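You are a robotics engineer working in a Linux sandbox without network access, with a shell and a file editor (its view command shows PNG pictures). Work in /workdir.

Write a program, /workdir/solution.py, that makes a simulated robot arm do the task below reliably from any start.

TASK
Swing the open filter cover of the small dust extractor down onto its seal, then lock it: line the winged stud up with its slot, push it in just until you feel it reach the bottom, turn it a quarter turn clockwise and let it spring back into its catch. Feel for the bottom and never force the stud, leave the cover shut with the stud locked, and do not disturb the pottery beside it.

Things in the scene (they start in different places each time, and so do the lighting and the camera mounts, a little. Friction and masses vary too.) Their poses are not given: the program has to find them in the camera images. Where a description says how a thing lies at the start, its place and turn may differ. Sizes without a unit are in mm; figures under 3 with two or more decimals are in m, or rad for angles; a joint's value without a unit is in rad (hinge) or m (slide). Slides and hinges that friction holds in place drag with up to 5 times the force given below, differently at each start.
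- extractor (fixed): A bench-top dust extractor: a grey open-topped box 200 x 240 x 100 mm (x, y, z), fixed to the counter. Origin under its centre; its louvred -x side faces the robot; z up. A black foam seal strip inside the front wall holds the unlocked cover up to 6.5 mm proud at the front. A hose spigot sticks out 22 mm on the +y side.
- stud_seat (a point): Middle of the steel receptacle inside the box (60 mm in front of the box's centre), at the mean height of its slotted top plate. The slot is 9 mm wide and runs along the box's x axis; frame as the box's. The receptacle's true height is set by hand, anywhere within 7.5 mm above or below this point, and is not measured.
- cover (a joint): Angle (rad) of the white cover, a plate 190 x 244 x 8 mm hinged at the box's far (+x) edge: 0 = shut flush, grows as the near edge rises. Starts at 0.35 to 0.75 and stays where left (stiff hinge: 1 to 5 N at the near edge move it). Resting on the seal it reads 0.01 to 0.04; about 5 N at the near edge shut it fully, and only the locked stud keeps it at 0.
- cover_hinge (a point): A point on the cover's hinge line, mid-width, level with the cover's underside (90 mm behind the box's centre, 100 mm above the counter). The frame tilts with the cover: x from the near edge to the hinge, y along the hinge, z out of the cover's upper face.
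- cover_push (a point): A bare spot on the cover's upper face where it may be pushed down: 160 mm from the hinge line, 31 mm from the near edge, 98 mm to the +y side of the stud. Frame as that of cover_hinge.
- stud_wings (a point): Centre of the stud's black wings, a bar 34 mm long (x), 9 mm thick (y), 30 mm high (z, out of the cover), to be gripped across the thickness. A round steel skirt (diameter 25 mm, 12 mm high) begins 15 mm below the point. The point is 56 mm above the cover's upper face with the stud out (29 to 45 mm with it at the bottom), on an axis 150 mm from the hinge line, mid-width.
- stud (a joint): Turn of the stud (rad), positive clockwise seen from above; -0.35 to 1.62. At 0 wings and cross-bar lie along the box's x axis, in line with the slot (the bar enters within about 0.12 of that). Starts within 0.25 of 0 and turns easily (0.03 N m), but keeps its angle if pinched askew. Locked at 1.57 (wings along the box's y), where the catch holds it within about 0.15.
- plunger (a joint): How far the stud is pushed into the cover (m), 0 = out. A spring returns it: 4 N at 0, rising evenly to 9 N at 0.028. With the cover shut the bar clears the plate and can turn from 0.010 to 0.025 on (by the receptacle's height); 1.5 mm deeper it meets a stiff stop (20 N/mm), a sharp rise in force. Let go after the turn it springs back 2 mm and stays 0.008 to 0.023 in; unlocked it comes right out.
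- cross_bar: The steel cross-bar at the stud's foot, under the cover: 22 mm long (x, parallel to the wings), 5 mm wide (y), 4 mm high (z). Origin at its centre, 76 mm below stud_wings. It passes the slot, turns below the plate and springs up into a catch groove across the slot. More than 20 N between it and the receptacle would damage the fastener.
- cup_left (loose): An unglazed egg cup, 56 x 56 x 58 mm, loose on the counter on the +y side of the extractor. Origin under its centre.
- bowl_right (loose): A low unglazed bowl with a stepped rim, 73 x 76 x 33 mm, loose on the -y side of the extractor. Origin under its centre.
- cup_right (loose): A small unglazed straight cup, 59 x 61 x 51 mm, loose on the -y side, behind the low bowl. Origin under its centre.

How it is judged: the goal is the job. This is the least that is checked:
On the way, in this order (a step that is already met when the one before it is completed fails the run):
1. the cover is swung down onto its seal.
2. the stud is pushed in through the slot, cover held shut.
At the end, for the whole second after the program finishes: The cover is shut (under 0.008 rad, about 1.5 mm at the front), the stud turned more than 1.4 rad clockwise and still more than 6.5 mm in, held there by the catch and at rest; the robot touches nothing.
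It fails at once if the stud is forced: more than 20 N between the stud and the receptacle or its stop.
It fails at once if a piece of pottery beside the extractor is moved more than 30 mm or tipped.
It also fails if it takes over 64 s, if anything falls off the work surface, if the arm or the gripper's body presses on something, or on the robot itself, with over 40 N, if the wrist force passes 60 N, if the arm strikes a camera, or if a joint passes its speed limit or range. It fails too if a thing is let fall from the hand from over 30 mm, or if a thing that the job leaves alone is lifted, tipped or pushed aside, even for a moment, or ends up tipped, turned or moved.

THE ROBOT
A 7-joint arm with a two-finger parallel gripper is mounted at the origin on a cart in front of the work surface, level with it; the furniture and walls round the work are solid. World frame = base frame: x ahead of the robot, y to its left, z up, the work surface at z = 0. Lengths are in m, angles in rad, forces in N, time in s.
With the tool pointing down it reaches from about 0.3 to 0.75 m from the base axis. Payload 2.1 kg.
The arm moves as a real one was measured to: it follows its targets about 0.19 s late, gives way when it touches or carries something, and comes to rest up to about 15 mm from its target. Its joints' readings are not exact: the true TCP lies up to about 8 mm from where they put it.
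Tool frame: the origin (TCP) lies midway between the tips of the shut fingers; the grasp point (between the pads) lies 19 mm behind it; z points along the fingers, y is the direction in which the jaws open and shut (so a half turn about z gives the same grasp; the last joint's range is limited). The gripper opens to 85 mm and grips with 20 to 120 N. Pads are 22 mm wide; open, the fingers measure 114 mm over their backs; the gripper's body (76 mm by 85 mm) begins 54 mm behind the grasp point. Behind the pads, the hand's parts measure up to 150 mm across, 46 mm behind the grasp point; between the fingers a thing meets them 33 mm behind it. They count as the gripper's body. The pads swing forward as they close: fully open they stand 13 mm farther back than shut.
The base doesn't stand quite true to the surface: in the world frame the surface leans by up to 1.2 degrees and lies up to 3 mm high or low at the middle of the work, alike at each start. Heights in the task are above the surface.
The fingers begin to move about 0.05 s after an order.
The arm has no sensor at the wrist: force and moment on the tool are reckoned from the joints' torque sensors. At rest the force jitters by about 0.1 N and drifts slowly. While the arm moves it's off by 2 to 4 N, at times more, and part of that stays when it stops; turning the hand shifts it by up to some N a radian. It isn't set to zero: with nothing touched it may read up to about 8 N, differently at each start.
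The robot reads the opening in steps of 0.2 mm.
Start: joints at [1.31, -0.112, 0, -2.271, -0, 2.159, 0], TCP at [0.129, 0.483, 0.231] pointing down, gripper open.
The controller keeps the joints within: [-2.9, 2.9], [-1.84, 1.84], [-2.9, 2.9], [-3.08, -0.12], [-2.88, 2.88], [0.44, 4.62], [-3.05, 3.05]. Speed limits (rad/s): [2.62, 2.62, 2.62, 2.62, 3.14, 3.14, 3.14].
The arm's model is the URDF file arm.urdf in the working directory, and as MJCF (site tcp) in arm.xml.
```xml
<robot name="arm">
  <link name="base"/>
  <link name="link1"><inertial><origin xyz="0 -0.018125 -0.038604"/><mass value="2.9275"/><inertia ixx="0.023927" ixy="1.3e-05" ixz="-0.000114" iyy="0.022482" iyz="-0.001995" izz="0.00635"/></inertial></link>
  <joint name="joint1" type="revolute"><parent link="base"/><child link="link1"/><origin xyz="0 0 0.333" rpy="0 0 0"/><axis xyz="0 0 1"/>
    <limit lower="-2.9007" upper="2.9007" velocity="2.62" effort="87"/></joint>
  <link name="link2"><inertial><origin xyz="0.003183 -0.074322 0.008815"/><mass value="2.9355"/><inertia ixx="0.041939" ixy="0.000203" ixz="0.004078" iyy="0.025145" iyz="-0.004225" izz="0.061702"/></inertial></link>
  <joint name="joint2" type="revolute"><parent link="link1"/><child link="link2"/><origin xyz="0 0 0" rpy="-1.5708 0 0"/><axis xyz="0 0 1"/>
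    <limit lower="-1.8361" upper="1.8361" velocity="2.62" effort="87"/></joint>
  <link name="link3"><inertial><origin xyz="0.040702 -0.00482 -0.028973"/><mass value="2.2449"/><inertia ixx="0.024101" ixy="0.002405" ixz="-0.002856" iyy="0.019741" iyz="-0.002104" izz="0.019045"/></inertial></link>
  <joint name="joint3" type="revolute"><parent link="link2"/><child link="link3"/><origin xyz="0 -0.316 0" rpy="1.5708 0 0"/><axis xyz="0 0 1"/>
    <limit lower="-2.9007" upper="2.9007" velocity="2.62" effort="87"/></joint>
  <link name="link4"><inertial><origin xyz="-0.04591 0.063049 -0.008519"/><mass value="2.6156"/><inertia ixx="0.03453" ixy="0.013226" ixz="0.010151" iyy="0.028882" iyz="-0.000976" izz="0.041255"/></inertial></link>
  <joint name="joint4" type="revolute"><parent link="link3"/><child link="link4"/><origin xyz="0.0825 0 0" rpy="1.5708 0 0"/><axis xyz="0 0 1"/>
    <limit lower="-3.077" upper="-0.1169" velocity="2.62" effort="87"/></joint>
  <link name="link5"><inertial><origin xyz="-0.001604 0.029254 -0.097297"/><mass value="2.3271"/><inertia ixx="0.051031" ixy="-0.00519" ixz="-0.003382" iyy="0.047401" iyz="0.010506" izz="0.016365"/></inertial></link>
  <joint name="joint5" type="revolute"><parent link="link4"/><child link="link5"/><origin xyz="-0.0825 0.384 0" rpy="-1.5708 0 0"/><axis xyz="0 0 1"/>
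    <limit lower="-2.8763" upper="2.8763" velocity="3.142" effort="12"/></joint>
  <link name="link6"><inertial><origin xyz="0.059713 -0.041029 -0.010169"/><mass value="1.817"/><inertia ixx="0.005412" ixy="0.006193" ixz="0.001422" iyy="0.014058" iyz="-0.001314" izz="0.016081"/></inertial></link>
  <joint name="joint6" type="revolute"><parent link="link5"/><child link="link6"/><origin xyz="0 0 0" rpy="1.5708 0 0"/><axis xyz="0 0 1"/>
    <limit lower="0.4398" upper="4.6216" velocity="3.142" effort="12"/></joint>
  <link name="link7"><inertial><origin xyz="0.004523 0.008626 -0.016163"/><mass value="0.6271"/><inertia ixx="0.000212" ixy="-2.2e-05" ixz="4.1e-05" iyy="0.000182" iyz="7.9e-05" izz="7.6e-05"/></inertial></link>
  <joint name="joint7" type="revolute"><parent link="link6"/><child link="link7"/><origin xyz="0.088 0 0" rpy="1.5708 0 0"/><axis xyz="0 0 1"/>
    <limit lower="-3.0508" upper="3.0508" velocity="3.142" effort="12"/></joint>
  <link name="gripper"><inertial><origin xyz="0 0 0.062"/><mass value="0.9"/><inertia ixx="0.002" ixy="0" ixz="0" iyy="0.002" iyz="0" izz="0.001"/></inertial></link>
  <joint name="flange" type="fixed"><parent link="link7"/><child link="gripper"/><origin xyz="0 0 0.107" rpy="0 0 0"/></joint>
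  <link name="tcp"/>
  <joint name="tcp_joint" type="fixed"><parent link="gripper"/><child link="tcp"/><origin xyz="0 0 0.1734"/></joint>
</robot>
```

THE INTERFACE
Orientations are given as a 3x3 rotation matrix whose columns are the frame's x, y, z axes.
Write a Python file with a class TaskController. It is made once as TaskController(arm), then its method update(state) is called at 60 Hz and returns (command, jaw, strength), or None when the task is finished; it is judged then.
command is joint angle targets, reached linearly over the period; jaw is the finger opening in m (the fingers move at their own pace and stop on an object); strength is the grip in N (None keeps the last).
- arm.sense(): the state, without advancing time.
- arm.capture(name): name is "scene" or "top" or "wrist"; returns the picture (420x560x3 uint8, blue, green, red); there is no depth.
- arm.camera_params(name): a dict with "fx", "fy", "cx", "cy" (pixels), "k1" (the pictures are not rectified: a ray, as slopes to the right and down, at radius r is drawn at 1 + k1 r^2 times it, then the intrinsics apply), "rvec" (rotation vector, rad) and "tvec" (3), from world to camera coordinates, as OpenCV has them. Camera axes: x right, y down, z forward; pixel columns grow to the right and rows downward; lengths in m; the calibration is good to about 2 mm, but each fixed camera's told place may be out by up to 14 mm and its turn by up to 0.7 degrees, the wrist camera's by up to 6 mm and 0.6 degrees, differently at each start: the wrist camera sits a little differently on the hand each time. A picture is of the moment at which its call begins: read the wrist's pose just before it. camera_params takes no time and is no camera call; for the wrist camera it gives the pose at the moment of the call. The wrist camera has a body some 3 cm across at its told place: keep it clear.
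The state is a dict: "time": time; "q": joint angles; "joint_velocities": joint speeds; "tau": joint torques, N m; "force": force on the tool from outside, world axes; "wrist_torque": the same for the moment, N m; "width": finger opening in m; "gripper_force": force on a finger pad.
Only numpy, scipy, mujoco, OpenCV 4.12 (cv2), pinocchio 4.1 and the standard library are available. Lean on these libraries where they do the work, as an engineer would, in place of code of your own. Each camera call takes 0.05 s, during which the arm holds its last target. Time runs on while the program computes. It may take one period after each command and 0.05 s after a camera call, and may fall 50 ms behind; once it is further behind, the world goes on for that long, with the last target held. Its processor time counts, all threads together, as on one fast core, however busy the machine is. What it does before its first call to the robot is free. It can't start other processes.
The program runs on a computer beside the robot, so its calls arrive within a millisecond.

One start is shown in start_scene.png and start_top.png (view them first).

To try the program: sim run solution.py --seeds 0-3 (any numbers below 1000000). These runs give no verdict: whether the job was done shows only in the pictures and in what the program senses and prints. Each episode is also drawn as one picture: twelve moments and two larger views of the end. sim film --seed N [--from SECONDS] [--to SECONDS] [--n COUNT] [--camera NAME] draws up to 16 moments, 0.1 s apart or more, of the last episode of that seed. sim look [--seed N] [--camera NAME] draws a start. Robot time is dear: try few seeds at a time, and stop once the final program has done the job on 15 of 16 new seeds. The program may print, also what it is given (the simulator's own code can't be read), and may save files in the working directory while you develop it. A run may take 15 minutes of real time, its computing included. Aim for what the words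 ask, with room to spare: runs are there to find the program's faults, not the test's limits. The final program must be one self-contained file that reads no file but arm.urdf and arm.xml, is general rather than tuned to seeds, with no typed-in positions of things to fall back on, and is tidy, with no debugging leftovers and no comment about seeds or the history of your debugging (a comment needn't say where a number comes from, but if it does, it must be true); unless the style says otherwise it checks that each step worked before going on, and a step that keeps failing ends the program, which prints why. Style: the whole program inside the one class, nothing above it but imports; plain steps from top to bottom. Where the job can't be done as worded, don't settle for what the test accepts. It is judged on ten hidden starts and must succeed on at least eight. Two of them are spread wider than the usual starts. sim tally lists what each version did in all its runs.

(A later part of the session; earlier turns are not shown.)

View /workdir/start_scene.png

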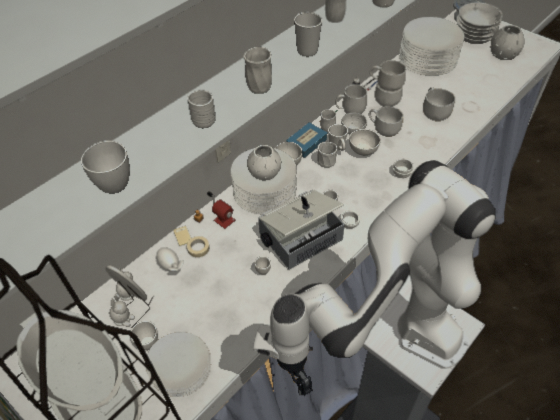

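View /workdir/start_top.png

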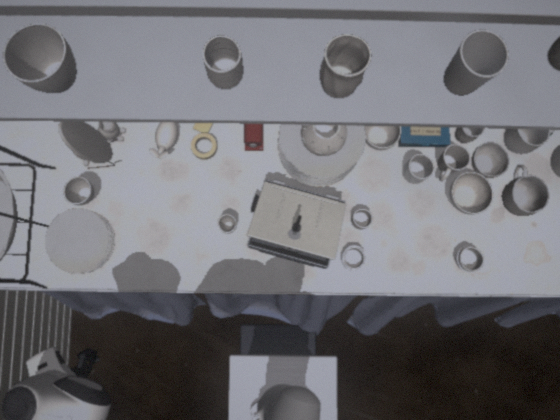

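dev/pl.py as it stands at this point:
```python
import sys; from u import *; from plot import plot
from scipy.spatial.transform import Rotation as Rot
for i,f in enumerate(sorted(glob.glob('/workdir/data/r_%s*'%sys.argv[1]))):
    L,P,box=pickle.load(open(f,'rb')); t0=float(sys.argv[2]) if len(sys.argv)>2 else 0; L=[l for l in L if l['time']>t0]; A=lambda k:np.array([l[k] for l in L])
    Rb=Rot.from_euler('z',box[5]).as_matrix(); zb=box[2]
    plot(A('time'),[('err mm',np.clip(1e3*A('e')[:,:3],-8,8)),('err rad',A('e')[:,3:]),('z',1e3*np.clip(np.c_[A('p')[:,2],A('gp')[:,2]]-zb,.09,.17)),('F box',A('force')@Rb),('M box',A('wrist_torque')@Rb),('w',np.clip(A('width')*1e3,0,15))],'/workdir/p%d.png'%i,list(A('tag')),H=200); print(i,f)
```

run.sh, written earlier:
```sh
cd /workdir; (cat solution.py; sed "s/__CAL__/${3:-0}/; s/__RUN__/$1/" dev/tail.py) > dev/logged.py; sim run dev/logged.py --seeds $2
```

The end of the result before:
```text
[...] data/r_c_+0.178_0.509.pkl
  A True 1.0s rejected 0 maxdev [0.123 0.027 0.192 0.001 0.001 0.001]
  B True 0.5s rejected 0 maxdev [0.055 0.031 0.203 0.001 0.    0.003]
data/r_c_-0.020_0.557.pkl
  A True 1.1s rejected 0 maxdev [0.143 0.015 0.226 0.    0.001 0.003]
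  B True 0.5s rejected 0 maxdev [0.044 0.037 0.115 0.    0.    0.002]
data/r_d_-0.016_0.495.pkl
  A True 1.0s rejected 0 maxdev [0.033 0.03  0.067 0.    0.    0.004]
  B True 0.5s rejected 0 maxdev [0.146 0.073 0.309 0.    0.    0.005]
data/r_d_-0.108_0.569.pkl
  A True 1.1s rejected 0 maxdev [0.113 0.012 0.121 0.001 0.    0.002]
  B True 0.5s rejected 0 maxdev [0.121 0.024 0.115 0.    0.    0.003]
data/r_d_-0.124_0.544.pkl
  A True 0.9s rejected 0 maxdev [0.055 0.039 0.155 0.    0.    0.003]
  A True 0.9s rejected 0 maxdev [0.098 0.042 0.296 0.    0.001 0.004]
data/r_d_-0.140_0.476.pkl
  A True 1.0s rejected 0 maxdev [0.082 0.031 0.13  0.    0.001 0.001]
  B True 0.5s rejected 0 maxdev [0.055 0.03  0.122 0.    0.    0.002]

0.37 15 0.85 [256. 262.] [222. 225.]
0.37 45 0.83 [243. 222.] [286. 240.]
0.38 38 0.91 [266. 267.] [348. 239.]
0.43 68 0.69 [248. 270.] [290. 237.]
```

```bash
cd /workdir; cat >> dev/tail.py <<'E'
    def turn_stud(s,turn,seconds,holding=None):
        if s.CAL==3 and not hasattr(s,'once'): s.once=1; s.box[7]-=.3
        yield from super().turn_stud(turn,seconds,holding)
E
bash dev/run.sh e 44-45 3; python3 dev/pl.py e 14; cat solution.py
```

View /workdir/p0.png

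```text
seed 44: ran (63.75 s, 1.8 s of it while the program computed)
  peaks (forces smoothed over 0.04 s; joint_speed as a share of its limit): {'wrist_N': 19.63, 'joint_speed': 0.56}
  printed:
     fit 0.5340 -0.1391 -0.0002 -0.0082 -0.0149 0.0073 0.4052 0.1836 -0.0000 seen [0.95 0.91]
     press 0.1095 vs model 3.6 mm
     fit 0.5330 -0.1349 -0.0026 -0.0045 -0.0273 0.0132 0.0237 0.1810 -0.0000 seen [0.98 1.  ]
     bottom 13.8 mm hold 11.0 spring 6.5
     rose 7.2 kept 6.6 False peak over spring 7.3
    Trying the stud again: the catch did not hold the stud.
     fit 0.5336 -0.1345 0.0001 -0.0018 -0.0349 0.0118 0.0274 0.2564 -0.0000 seen [1. 1.]
     bottom 25.7 mm hold 13.2 spring 8.6
     rose 3.9 kept 21.8 True peak over spring 6.9
     fit -0.0028 -0.0031 0.0054 seen [0.89]
     fit 0.5350 -0.1362 0.0042 -0.0018 -0.0349 0.0118 0.0274 1.5740 0.0309 seen [1.]
     press 0.1097 vs model 0.2 mm
    Done: the cover is shut and the stud is locked.
    data/r_e_-0.124_0.540.pkl
seed 45: ran (63.14 s, 2.17 s of it while the program computed)
  peaks (forces smoothed over 0.04 s; joint_speed as a share of its limit): {'wrist_N': 19.17, 'joint_speed': 0.56}
  printed:
     fit 0.4875 -0.0113 -0.0003 -0.0020 -0.0100 -0.2374 0.6310 -0.0088 0.0000 seen [0.98 0.98]
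     press 0.1110 vs model 4.1 mm
     fit 0.4861 -0.0076 -0.0024 -0.0015 -0.0241 -0.2307 0.0234 -0.0169 0.0000 seen [1. 1.]
     bottom 10.7 mm hold 10.5 spring 5.9
     rose 7.2 kept 3.5 False peak over spring 7.5
    Trying the stud again: the catch did not hold the stud.
     fit 0.4870 -0.0070 -0.0002 0.0035 -0.0325 -0.2318 0.0266 0.2538 0.0000 seen [1. 1.]
     bottom 22.0 mm hold 12.4 spring 7.9
     rose 3.8 kept 18.2 True peak over spring 7.3
     fit -0.0055 0.0003 -0.0000 seen [0.89]
     fit 0.4892 -0.0081 0.0050 0.0035 -0.0325 -0.2318 0.0266 1.5844 0.0267 seen [1.]
     press 0.1112 vs model 0.3 mm
    Done: the cover is shut and the stud is locked.
    data/r_e_-0.016_0.495.pkl
seed 44 drawn, picture: /workdir/pics/film_16_44.png
seed 45 drawn, picture: /workdir/pics/film_16_45.png
2 run
0 /workdir/data/r_e_-0.016_0.495.pkl
1 /workdir/data/r_e_-0.124_0.540.pkl
from collections import deque
from itertools import product

import cv2
import mujoco
import numpy as np
from scipy import ndimage, optimize
from scipy.spatial.transform import Rotation


class TaskController:
    """Swings the extractor's cover shut and locks its quarter-turn stud.

    Each step is a generator that yields once per control period. The extractor is
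    described by the vector `box`: x, y, z, roll, pitch, yaw, cover angle, stud turn
    and plunger depth.
    """

    X, Y, Z, ROLL, PITCH, YAW, COVER, TURN, DEPTH = range(9)
    DT = 1 / 60
    LAG = 11                                    # periods by which the arm trails
    HINGE = np.array([0.09, 0.0, 0.1])          # box frame
    PUSH = np.array([-0.16, 0.098, 0.008])      # cover frame
    WINGS = np.array([-0.15, 0.0, 0.064])       # cover frame, stud out
    DOWN = np.diag([1.0, -1.0, -1.0])           # tool down, camera on the robot's side
    OPEN, AJAR = 0.085, 0.035                   # jaw openings
    GRIP = 35.0
    LOCKED = 1.555                              # a quarter turn, just short of the end stop

    # Feedback per axis (x, y, z, roll, pitch, yaw): proportional and integral gains.
    # Axes that a contact constrains get no integral, which would only build up force.
    FREE = np.array([[0.7] * 6, [4.0] * 6])
    PRESSING = np.array([[0.7, 0.7, 0, 0.7, 0.7, 0.7], [0, 0, 0, 4, 4, 4]])
    GRIPPING = np.array([[0.7, 0.7, 0, 0.7, 0.7, 0.7], [0, 0, 0, 0, 0, 4]])

    def __init__(self, arm):
        self.arm = arm
        self.model = mujoco.MjModel.from_xml_path("arm.xml")
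        self.data = mujoco.MjData(self.model)
        self.command = None
        self.jaw = self.OPEN
        self.gains = self.FREE
        self.error = np.zeros(6)
        self.trim = np.zeros(6)
        self.goals = deque(maxlen=self.LAG)
        self.forces = deque(maxlen=10)
        self.tare = np.zeros(3)
        self.camera_shift = np.zeros(3)
        self.box = None
        self.shut_height = None                 # of the fingertips on the shut cover
        self.out_height = None                  # of the hand on the stud, not yet pushed
        self.locked_depth = None
        self.steps = self.job()

    def update(self, state):
        self.state = state
        self.p, self.R = self.tool_pose(state["q"])
        self.forces.append(state["force"])
        if self.command is None:
            self.command = np.array(state["q"], float)
            self.hold_here(self.FREE)
        try:
            next(self.steps)
        except StopIteration:
            return None
        self.track_goal()
        return self.command, self.jaw, self.GRIP

    # ------------------------------------------------------------------ the job

    def job(self):
        try:
            yield from self.find_extractor()
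            yield from self.shut_cover()
            try:
                yield from self.lock_stud()
            except RuntimeError as why:
                print(f"Trying the stud again: {why}.")
                yield from self.let_go()
                yield from self.lock_stud()
            yield from self.let_go()
            yield from self.check_wings()
            yield from self.check_cover()
            print("Done: the cover is shut and the stud is locked.")
        except RuntimeError as why:
            print(f"Stopped: {why}.")
            yield from self.let_go()

    def find_extractor(self):
        """Get a rough place from the top camera, then measure it from the wrist."""
        self.box = self.rough_place()
        for viewpoint, seconds in (([-0.08, 0, 0.34], 3.0), ([-0.06, 0.02, 0.37], 1.0)):
            yield from self.move(self.on_box(viewpoint), self.hand(lean=0.2), seconds)
            yield from self.wait(0.5)
            if self.measure_box([0.045, 0.045, 0.012, 0, 0, 0.12, 0.15, 0, 0], 0.1):
                return
        raise RuntimeError("the wrist camera does not see the extractor")

    def shut_cover(self):
        """Sweep the cover down with the shut fingertips and press it home."""
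        start = self.box[self.COVER] + 0.13
        self.jaw = 0.0
        p, R = self.pushing_pose(start)
        yield from self.move([*p[:2], self.p[2] - 0.02], R, 1.2)
        yield from self.move(p, R, 1.0)
        yield from self.zero_force()
        for share in self.ramp(1.0 + 3.5 * start):
            self.goal_p, self.goal_R = self.pushing_pose(start + share * (0.1 - start))
            if np.linalg.norm(self.load()) > 35:
                raise RuntimeError("the cover is blocked")
            yield
        self.shut_height = yield from self.press_cover(16.0)
        if abs(self.shut_height - self.pushing_pose(0.0)[0][2]) > 0.018:
            raise RuntimeError("the cover did not come down onto its seal")
        self.box[self.COVER] = 0.02

    def lock_stud(self):
        yield from self.find_wings()
        yield from self.grip_wings()
        yield from self.turn_stud(0.0, 0.7)
        holding = yield from self.push_to_bottom()
        yield from self.turn_stud(self.LOCKED, 2.5, holding)
        caught = yield from self.let_spring_back()
        if not caught:
            yield from self.turn_stud(0.0, 1.5)
            raise RuntimeError("the catch did not hold the stud")

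    def find_wings(self):
        """Measure the stud from close above. Its height is known better by touch."""
        self.jaw = self.OPEN
        for height in (0.04, 0.06):
            yield from self.move(self.wings() + [0, 0, height], self.hand(), 1.2)
            yield from self.wait(0.5)
            if self.measure_box([0.012, 0.012, 0.008, 0, 0, 0.03, 0, 0, 0], 0.003):
                self.box[self.Z] += self.shut_height - self.pushing_pose(0.0)[0][2]
                return
        raise RuntimeError("the wrist camera does not see the stud")

    def grip_wings(self):
        """Grip the wings square, with the fingertips clear of the skirt."""
        grip = self.on_cover(self.WINGS - [0, 0, 0.009])
        R = self.hand(turn=self.box[self.TURN])
        self.jaw = self.AJAR
        yield from self.move(grip + [0, 0, 0.035], R, 0.7)
        yield from self.move(grip, R, 1.2)
        yield from self.settle()
        yield from self.zero_force()
        self.hold_here(0 * self.FREE)
        for share in self.ramp(0.7):
            self.jaw = (1 - share) * self.AJAR
            yield
        if not 0.006 < self.state["width"] < 0.012:
            raise RuntimeError("the wings were not gripped")
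        self.hold_here(self.GRIPPING)
        self.out_height = self.p[2]

    def turn_stud(self, turn, seconds, holding=None):
        """Turn the gripped stud to `turn`, keeping the push at `holding` if given."""
        axis = self.box_rotation(self.box)[:, 2]
        start, sweep = self.goal_R, turn - self.box[self.TURN]
        for share in np.r_[self.ramp(seconds), np.ones(30)]:
            self.goal_R = Rotation.from_rotvec(-share * sweep * axis).as_matrix() @ start
            if holding is not None:
                self.goal_p[2] += 0.0015 * (self.load()[2] - holding) * self.DT
            if abs(self.error[5]) > 0.08:
                raise RuntimeError("the stud will not turn")
            yield
        self.box[self.TURN] = turn

    def push_to_bottom(self):
        """Push until the hand stalls and the force climbs clear of the spring's.

        A light pull towards the near edge helps the spring to hold the cover shut.
        Gives the force that keeps the stud at the bottom.
        """
        pull = 5 * self.box_rotation(self.box)[:2, 0]
        heights = deque(maxlen=24)
        while self.depth() < 0.036:
            heights.append(self.p[2])
            load = self.load()
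            extra = load[2] - self.spring_force()
            stalled = len(heights) == heights.maxlen and heights[0] - heights[-1] < 0.0005
            if (stalled and extra > 3.5) or extra > 9:
                if self.depth() < 0.0095:
                    raise RuntimeError("the cross-bar missed the slot")
                return load[2] + 1
            self.goal_p += np.r_[0.0008 * (load[:2] - pull), -0.008] * self.DT
            yield
        raise RuntimeError("the bottom was not felt")

    def let_spring_back(self):
        """Rise with the stud; True if the catch takes the spring's force off the hand."""
        bottom, riding = self.p[2], None
        for _ in range(round(8 / self.DT)):
            rise, load = self.p[2] - bottom, self.load()[2]
            if rise > 0.007:
                return False
            if riding is None and rise > 0.0015:
                riding = min(load, self.spring_force())
            if riding is not None and load < riding - 3.5:
                self.locked_depth = self.depth()
                return self.locked_depth > 0.0065
            if load < -4:
                break
            self.goal_p[2] += np.clip(0.004 * (load - self.spring_force()), 0.005, 0.02) * self.DT
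            yield
        raise RuntimeError("the stud did not spring back")

    def let_go(self):
        """Open the fingers and rise clear of the stud."""
        if self.box is None:
            return
        self.jaw = self.OPEN
        yield from self.wait(0.4)
        self.hold_here(self.FREE)
        yield from self.move([*self.p[:2], max(self.p[2], self.wings()[2] + 0.04)], self.R, 0.9)

    def check_wings(self):
        """See that the wings have stayed across the box."""
        yield from self.wait(0.5)
        grey, pixels = self.wrist_view()
        guess = self.box.copy()
        guess[self.DEPTH] = self.locked_depth
        doubt = np.array([0.003, 0.003, 0, 0, 0, 0, 0, 0.3, 0.005]) + 1e-5
        box, (seen,) = self.fit_outline(grey, lambda b: [self.stud_edges(b, pixels)], guess, doubt, (6, 4, 2, 2))
        if seen < 0.6 or box[self.TURN] < 1.42:
            raise RuntimeError("the wings are not seen lying across the box")

    def check_cover(self):
        """Touch the cover again: it must be as low as when it was pressed home."""
        self.jaw = 0.0
        p, R = self.pushing_pose(0.06)
        yield from self.move([*p[:2], self.p[2]], R, 1.6)
        yield from self.move(p, R, 1.1)
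        yield from self.zero_force()
        height = yield from self.press_cover(9.0)
        if height - self.shut_height > 0.0013:
            raise RuntimeError("the locked cover is not shut")

    # ------------------------------------------------------------------- touch

    def zero_force(self):
        yield from self.wait(0.35)
        self.tare = np.mean(self.forces, 0)

    def load(self):
        """Smoothed force on the tool since it was zeroed."""
        return np.mean(self.forces, 0) - self.tare

    def depth(self):
        return self.out_height - self.p[2]

    def spring_force(self):
        return 4 + 5 * self.depth() / 0.028

    def press_cover(self, force):
        """Press down with `force` and rise clear again; gives the height reached."""
        self.gains = self.PRESSING
        top = self.goal_p[2]
        while self.load()[2] < force:
            if self.goal_p[2] < top - 0.07:
                raise RuntimeError("the cover was not felt")
            self.goal_p[2] -= 0.02 * self.DT
            yield
        yield from self.wait(0.3)
        height = self.p[2]
        while self.load()[2] > 4 and self.goal_p[2] < top + 0.02:
            self.goal_p[2] += 0.035 * self.DT
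            yield
        self.hold_here(self.FREE)
        yield from self.move([*self.p[:2], height + 0.1], self.hand(), 1.0)
        return height

    # ------------------------------------------------------------------ motion

    def tool_pose(self, q):
        self.data.qpos[:] = q
        mujoco.mj_kinematics(self.model, self.data)
        site = self.data.site("tcp")
        return site.xpos.copy(), site.xmat.reshape(3, 3).copy()

    @staticmethod
    def pose_error(p, R, from_p, from_R):
        return np.r_[p - from_p, Rotation.from_matrix(R @ from_R.T).as_rotvec()]

    def track_goal(self):
        """Set the joint targets, correcting for friction by the measured tool pose."""
        self.goals.append((self.goal_p.copy(), self.goal_R))
        self.error = self.pose_error(*self.goals[0], self.p, self.R)
        limit = np.repeat([0.03, 0.08], 3)
        self.trim = np.clip(self.trim + self.gains[1] * self.error * self.DT, -limit, limit)
        offset = self.trim + np.clip(self.gains[0] * self.error, -limit, limit)
        p = self.goal_p + offset[:3]
        R = Rotation.from_rotvec(offset[3:]).as_matrix() @ self.goal_R
        q = self.command.copy()
        jacobian = np.zeros((7, 7))
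        jacobian[6, 2] = 1                      # joint 3 stays at zero: elbow up
        for _ in range(2):
            error = self.pose_error(p, R, *self.tool_pose(q))
            mujoco.mj_comPos(self.model, self.data)
            mujoco.mj_jacSite(self.model, self.data, jacobian[:3], jacobian[3:6], 0)
            q += np.linalg.lstsq(jacobian, np.r_[error, -q[2]], rcond=1e-3)[0]
        q = self.command + np.clip(q - self.command, -1.8 * self.DT, 1.8 * self.DT)
        low, high = self.model.jnt_range.T
        self.command = np.clip(q, low + 0.03, high - 0.03)

    def hold_here(self, gains):
        """Take the present pose as the goal, leaving the joint targets as they are."""
        self.goal_p, self.goal_R = self.p.copy(), self.R.copy()
        self.trim = self.pose_error(*self.tool_pose(self.command), self.p, self.R)
        self.goals.clear()
        self.gains = gains

    def ramp(self, seconds):
        u = np.linspace(0, 1, round(seconds / self.DT) + 1)[1:]
        return u * u * (3 - 2 * u)

    def wait(self, seconds):
        for _ in range(round(seconds / self.DT)):
            yield

    def move(self, p, R, seconds):
        """Move the goal smoothly, on an arc about the base so as to stay clear of it."""
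        a, b = (np.array([np.hypot(x, y), np.arctan2(y, x), z]) for x, y, z in (self.goal_p, p))
        start = self.goal_R
        spin = Rotation.from_matrix(R @ start.T).as_rotvec()
        for share in self.ramp(seconds):
            radius, bearing, z = a + share * (b - a)
            self.goal_p = np.array([radius * np.cos(bearing), radius * np.sin(bearing), z])
            self.goal_R = Rotation.from_rotvec(share * spin).as_matrix() @ start
            yield

    def settle(self):
        yield from self.wait(0.2)
        for _ in range(round(1.5 / self.DT)):
            if np.all(np.abs(self.error) < [0.0008, 0.0008, 0.002, 0.008, 0.008, 0.008]):
                return
            yield
        if np.abs(self.error[:3]).max() > 0.003:
            raise RuntimeError("the hand did not reach the stud")

    # ---------------------------------------------------------------- geometry

    def box_rotation(self, box):
        return Rotation.from_euler("xyz", box[self.ROLL:self.YAW + 1]).as_matrix()

    def on_box(self, points, box=None):
        box = self.box if box is None else box
        return np.asarray(points) @ self.box_rotation(box).T + box[:3]

    def on_cover(self, points, box=None):
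        box = self.box if box is None else box
        tilt = Rotation.from_rotvec([0, box[self.COVER], 0])
        return self.on_box(tilt.apply(points) + self.HINGE, box)

    def on_stud(self, points, box):
        turned = Rotation.from_rotvec([0, 0, -box[self.TURN]]).apply(points)
        return self.on_cover(turned + self.WINGS - [0, 0, box[self.DEPTH]], box)

    def wings(self):
        return self.on_cover(self.WINGS)

    def hand(self, turn=0.0, lean=0.0):
        """Tool pointing into the box, turned clockwise, wrist leaning to the robot."""
        local = Rotation.from_euler("yz", [-lean, -turn]).as_matrix()
        return self.box_rotation(self.box) @ local @ self.DOWN

    def pushing_pose(self, angle):
        """Tool pose with the fingertips' edge on the push spot of a cover at `angle`."""
        box = self.box.copy()
        box[self.COVER] = angle
        lean = 0.3 * max(angle - 0.09, 0)       # keeps the wrist from the shelf behind
        edge = [0, 0, 0.011 * np.sin(angle + lean)]
        return self.on_cover(self.PUSH + edge, box), self.hand(lean=lean)

    # ------------------------------------------------------------------ vision

    @staticmethod
    def project(camera, points):
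        seen = points @ cv2.Rodrigues(np.array(camera["rvec"], float))[0].T + camera["tvec"]
        slopes = seen[..., :2] / seen[..., 2:]
        slopes = slopes * (1 + camera["k1"] * (slopes ** 2).sum(-1, keepdims=True))
        return slopes * [camera["fx"], camera["fy"]] + [camera["cx"], camera["cy"]]

    @staticmethod
    def at_height(camera, pixel, z):
        K = np.array([[camera["fx"], 0, camera["cx"]], [0, camera["fy"], camera["cy"]], [0, 0, 1]])
        slopes = cv2.undistortPoints(np.array([[pixel]], float), K, np.array([camera["k1"], 0, 0, 0]))
        R = cv2.Rodrigues(np.array(camera["rvec"], float))[0]
        origin, ray = -R.T @ camera["tvec"], R.T @ np.r_[slopes.ravel(), 1]
        return origin + ray * (z - origin[2]) / ray[2]

    @staticmethod
    def sample(image, pixels):
        return ndimage.map_coordinates(image, [pixels[..., 1], pixels[..., 0]], order=1, mode="nearest")

    def rough_place(self):
        """The extractor's pose that best explains the top picture.

        Each small dark spot is tried as the wings. The right one has an even, light
        cover round it and the dark open box in front of that.
        """
        camera = self.arm.camera_params("top")
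        grey = cv2.GaussianBlur(self.arm.capture("top").max(2).astype(np.float32), (0, 0), 0.8)
        around = cv2.morphologyEx(grey, cv2.MORPH_CLOSE, np.ones((15, 15)))
        labels, count = ndimage.label((grey < 0.5 * around) & (around > 0.6 * np.median(grey)))
        spots = [(u, v) for v, u in ndimage.center_of_mass(labels > 0, labels, range(1, count + 1))]
        spots = [s for s in spots if 0.25 < np.hypot(*self.at_height(camera, s, 0.22)[:2]) < 0.8]
        shade = np.log(grey + 10)
        yaws = np.arange(-0.8, 0.8, 0.03)
        spins = Rotation.from_euler("z", yaws).as_matrix()
        across = np.linspace(-0.1, 0.1, 9)
        best_score, best = 0.2, None
        for angle in np.arange(0.31, 0.86, 0.03):
            box = np.zeros(9)
            box[self.COVER] = angle
            wings = self.on_cover(self.WINGS, box)
            patches = [
                self.on_cover(list(product([-0.18, -0.13, -0.08, -0.03], [-0.11, -0.07, 0.07, 0.11], [0.008])), box),
                self.on_cover(list(product([-0.182], across, [0.008])), box),
                self.on_cover(list(product([-0.199], across, [0.0])), box),
                np.array(list(product([-0.09], across, [0.1]))),
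                np.array(list(product([-0.118], across, [0.0]))),
                self.on_cover(list(product([-0.158, -0.15, -0.142], [0.0], [0.064])), box)]
            patches = [np.einsum("kij,nj->kni", spins, patch - wings) for patch in patches]
            for spot in spots:
                centre = self.at_height(camera, spot, wings[2])
                plate, lip, gap, rim, counter, stud = (
                    self.sample(shade, self.project(camera, patch + centre)) for patch in patches)
                light = np.median(plate, 1)
                opening = np.quantile((gap + rim) / 2, 0.75, axis=1)
                score = np.min([lip.mean(1) - opening, light - stud.mean(1),
                                counter.mean(1) - opening + 0.3], 0)
                score += 0.3 * (counter.mean(1) - rim.mean(1)) - np.abs(plate.T - light).mean(0)
                k = score.argmax()
                if score[k] > best_score:
                    best_score = score[k]
                    best = np.r_[centre - spins[k] @ wings, 0, 0, yaws[k], angle, 0, 0]
        if best is None:
            raise RuntimeError("the top camera does not see the extractor")
        return best

    def wrist_view(self):
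        """A wrist picture, and a function from world points to its pixels.

        The open fingertips show where the camera really sits on the hand.
        """
        p, R = self.tool_pose(self.arm.sense()["q"])
        told = self.arm.camera_params("wrist")
        grey = cv2.cvtColor(self.arm.capture("wrist"), cv2.COLOR_BGR2GRAY).astype(np.float32)
        pads = self.finger_edges()

        def fingers(shift):
            return self.project(told, (pads - shift) @ R.T + p)

        shift = self.match_outline(grey, fingers, self.camera_shift, np.full(3, 0.01))
        shift, (seen,) = self.fit_outline(grey, lambda _: [fingers], shift, np.full(3, 0.01), (3, 2, 2))
        if seen > 0.7:
            self.camera_shift = shift
        return grey, lambda points: self.project(told, points - R @ self.camera_shift)

    def measure_box(self, search, cover_doubt):
        """Measure `box` in a wrist picture, up to `search` from its present value."""
        grey, pixels = self.wrist_view()

        def body(box):
            return pixels(self.body_edges(box))

        stud = self.stud_edges(self.box, pixels)

        def whole(box):
            return np.concatenate([body(box), stud(box)[::2]])

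        box = self.match_outline(grey, whole, self.box, np.array(search))
        doubt = np.array([0.02, 0.02, 0.01, 0.006, 0.006, 0.05, cover_doubt, 0.5, 1e-5])
        box, seen = self.fit_outline(grey, lambda b: [body, self.stud_edges(b, pixels)], box, doubt, (5, 5, 4, 3, 2, 2))
        if min(seen) < 0.6:
            return False
        self.box = box
        return True

    # An outline is an array of short pieces of edge, each a pair of points, that run
    # in the picture with the dark side on their left.

    @staticmethod
    def pieces(corners, count):
        """Cut each leg of a chain of corners into `count` pieces."""
        legs = [np.linspace(a, b, count + 3)[1:-1] for a, b in zip(corners, corners[1:])]
        return np.concatenate([np.stack([leg[:-1], leg[1:]], 1) for leg in legs])

    def finger_edges(self):
        """Tip, inner edge and far edge of both open pads, in the tool frame."""
        y, z = self.state["width"] / 2, -0.013
        pad = self.pieces([[0.01, y, z - 0.025], [0.01, y, z], [-0.011, y, z], [-0.011, y + 0.007, z]], 6)
        return np.concatenate([pad, pad[:, ::-1] * [1, -1, 1]])

    def body_edges(self, box):
        """The dark box against the counter, and the cover's near edge against the box."""
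        side = self.pieces([[-0.1, 0.08, 0], [-0.1, 0.12, 0], [-0.1, 0.12, 0.1]], 6)
        if self.box[self.COVER] > 0.2:
            rim = self.pieces([[-0.1, 0.12, 0.1], [-0.065, 0.12, 0.1]], 6)
            seal_front = self.pieces([[-0.096, 0.01, 0.1], [-0.096, 0.11, 0.1]], 4)
            seal_end = self.pieces([[-0.095, 0.11, 0.1045], [-0.085, 0.11, 0.1045]], 4)
            seal_back = self.pieces([[-0.0855, 0.11, 0.1055], [-0.0855, 0.01, 0.1055]], 4)
            side = np.concatenate([side, rim, seal_front, seal_end, seal_back])
        walls = np.concatenate([side[:, ::-1], side * [1, -1, 1]])
        lip = self.pieces([[-0.19, -0.105, 0.001], [-0.19, 0.105, 0.001]], 20)
        return np.concatenate([self.on_box(walls.reshape(-1, 3), box),
                               self.on_cover(lip.reshape(-1, 3), box)]).reshape(-1, 2, 3)

    def stud_edges(self, box, pixels):
        """The silhouette of wings and skirt as seen near `box`, as a function of the pose."""
        ring = np.array([[np.cos(a), np.sin(a), 0] for a in np.arange(24) * np.pi / 12])
        skirt = np.concatenate([0.0125 * ring + [0, 0, z] for z in (-0.015, -0.027)])
        ball = np.concatenate([np.cos(a) * ring + [0, 0, np.sin(a)] for a in np.linspace(-1.3, 1.3, 7)])
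        radius = 0.004
        core = np.array(list(product([-1, 1], repeat=3))) * (np.array([0.017, 0.0045, 0.015]) - radius)
        wings = (core[:, None] + radius * ball).reshape(-1, 3)
        hulls = []
        for solid in (skirt, wings):
            flat = pixels(self.on_stud(solid, box)).astype(np.float32)
            order = cv2.convexHull(flat, clockwise=True, returnPoints=False).ravel()
            hulls.append((solid[order], flat[order]))
        edges = []
        for (corners, flat), (_, other) in zip(hulls, hulls[::-1]):
            for i in range(len(corners)):
                length = np.linalg.norm(flat[i] - flat[i - 1])
                marks = np.linspace(corners[i - 1], corners[i], int(length / 2.5 + 0.6) + 1)
                spots = np.linspace(flat[i - 1], flat[i], len(marks))
                edges += [marks[k:k + 2] for k in range(len(marks) - 1)
                          if cv2.pointPolygonTest(other, spots[k].tolist(), True) < -3]
        edges = np.array(edges).reshape(-1, 3)
        return lambda b: pixels(self.on_stud(edges, b)).reshape(-1, 2, 2)

    @staticmethod
    def middles_and_normals(edges):
        """Middle of each piece, and the unit vector from its dark to its light side."""
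        along = edges[:, 1] - edges[:, 0]
        along /= np.linalg.norm(along, axis=1, keepdims=True)
        return edges.mean(1), along[:, ::-1] * [-1, 1]

    def match_outline(self, grey, outline, guess, search):
        """Search widely for the parameters at which an outline parts dark from light."""
        shade = np.log(cv2.GaussianBlur(grey, (0, 0), 1.5) + 10)
        free = search > 0
        spread = np.diag(search)[free]

        def cost(step):
            middle, normal = self.middles_and_normals(outline(guess + step @ spread))
            dark, light = self.sample(shade, np.array([middle - 3 * normal, middle + 3 * normal]))
            return -np.tanh(light - dark).mean()

        best = optimize.differential_evolution(cost, [(-1, 1)] * free.sum(), popsize=12, maxiter=45,
                                               tol=0.005, polish=False, seed=0)
        step = best.x
        # One parameter may have settled on a look-alike edge: scan each in turn.
        for axis in np.eye(len(step)):
            step = min((step + d * axis for d in np.linspace(-2, 2, 81)), key=cost)
        return guess + step @ spread

    def fit_outline(self, grey, outlines_near, guess, doubt, reaches):
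        """Fit outlines to the nearby edges; also give the share of each that was seen."""
        grey = cv2.GaussianBlur(grey, (0, 0), 0.7)
        value = guess
        for reach in reaches:
            outlines = outlines_near(value)
            parts = [outline(value) for outline in outlines]
            middle, normal = self.middles_and_normals(np.concatenate(parts))
            steps = np.arange(-reach - 0.5, reach + 0.6, 0.25)
            profile = self.sample(grey, middle[:, None] + steps[:, None] * normal[:, None])
            rise = profile[:, 4:] - profile[:, :-4]
            contrast = rise / (profile[:, 4:] + profile[:, :-4] + 20)
            nearness = 1 - 0.5 * (steps[2:-2] / reach) ** 2
            peak = (nearness * (contrast if reach > 2 else rise)).argmax(1)
            found = contrast[np.arange(len(peak)), peak] > 0.03
            target = middle + steps[peak + 2, None] * normal

            def misses(v):
                middles = np.concatenate([outline(v) for outline in outlines]).mean(1)
                return ((middles - target) * normal).sum(1)

            def residuals(v):
                miss = misses(v)[found] / 0.5
                return np.r_[miss / (1 + miss ** 2) ** 0.25, (v - guess) / doubt]

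            value = optimize.least_squares(residuals, value, x_scale=doubt, max_nfev=10).x
        good = found & (np.abs(misses(value)) < 1.2)
        return value, [part.mean() for part in np.split(good, np.cumsum([len(p) for p in parts])[:-1])]
```

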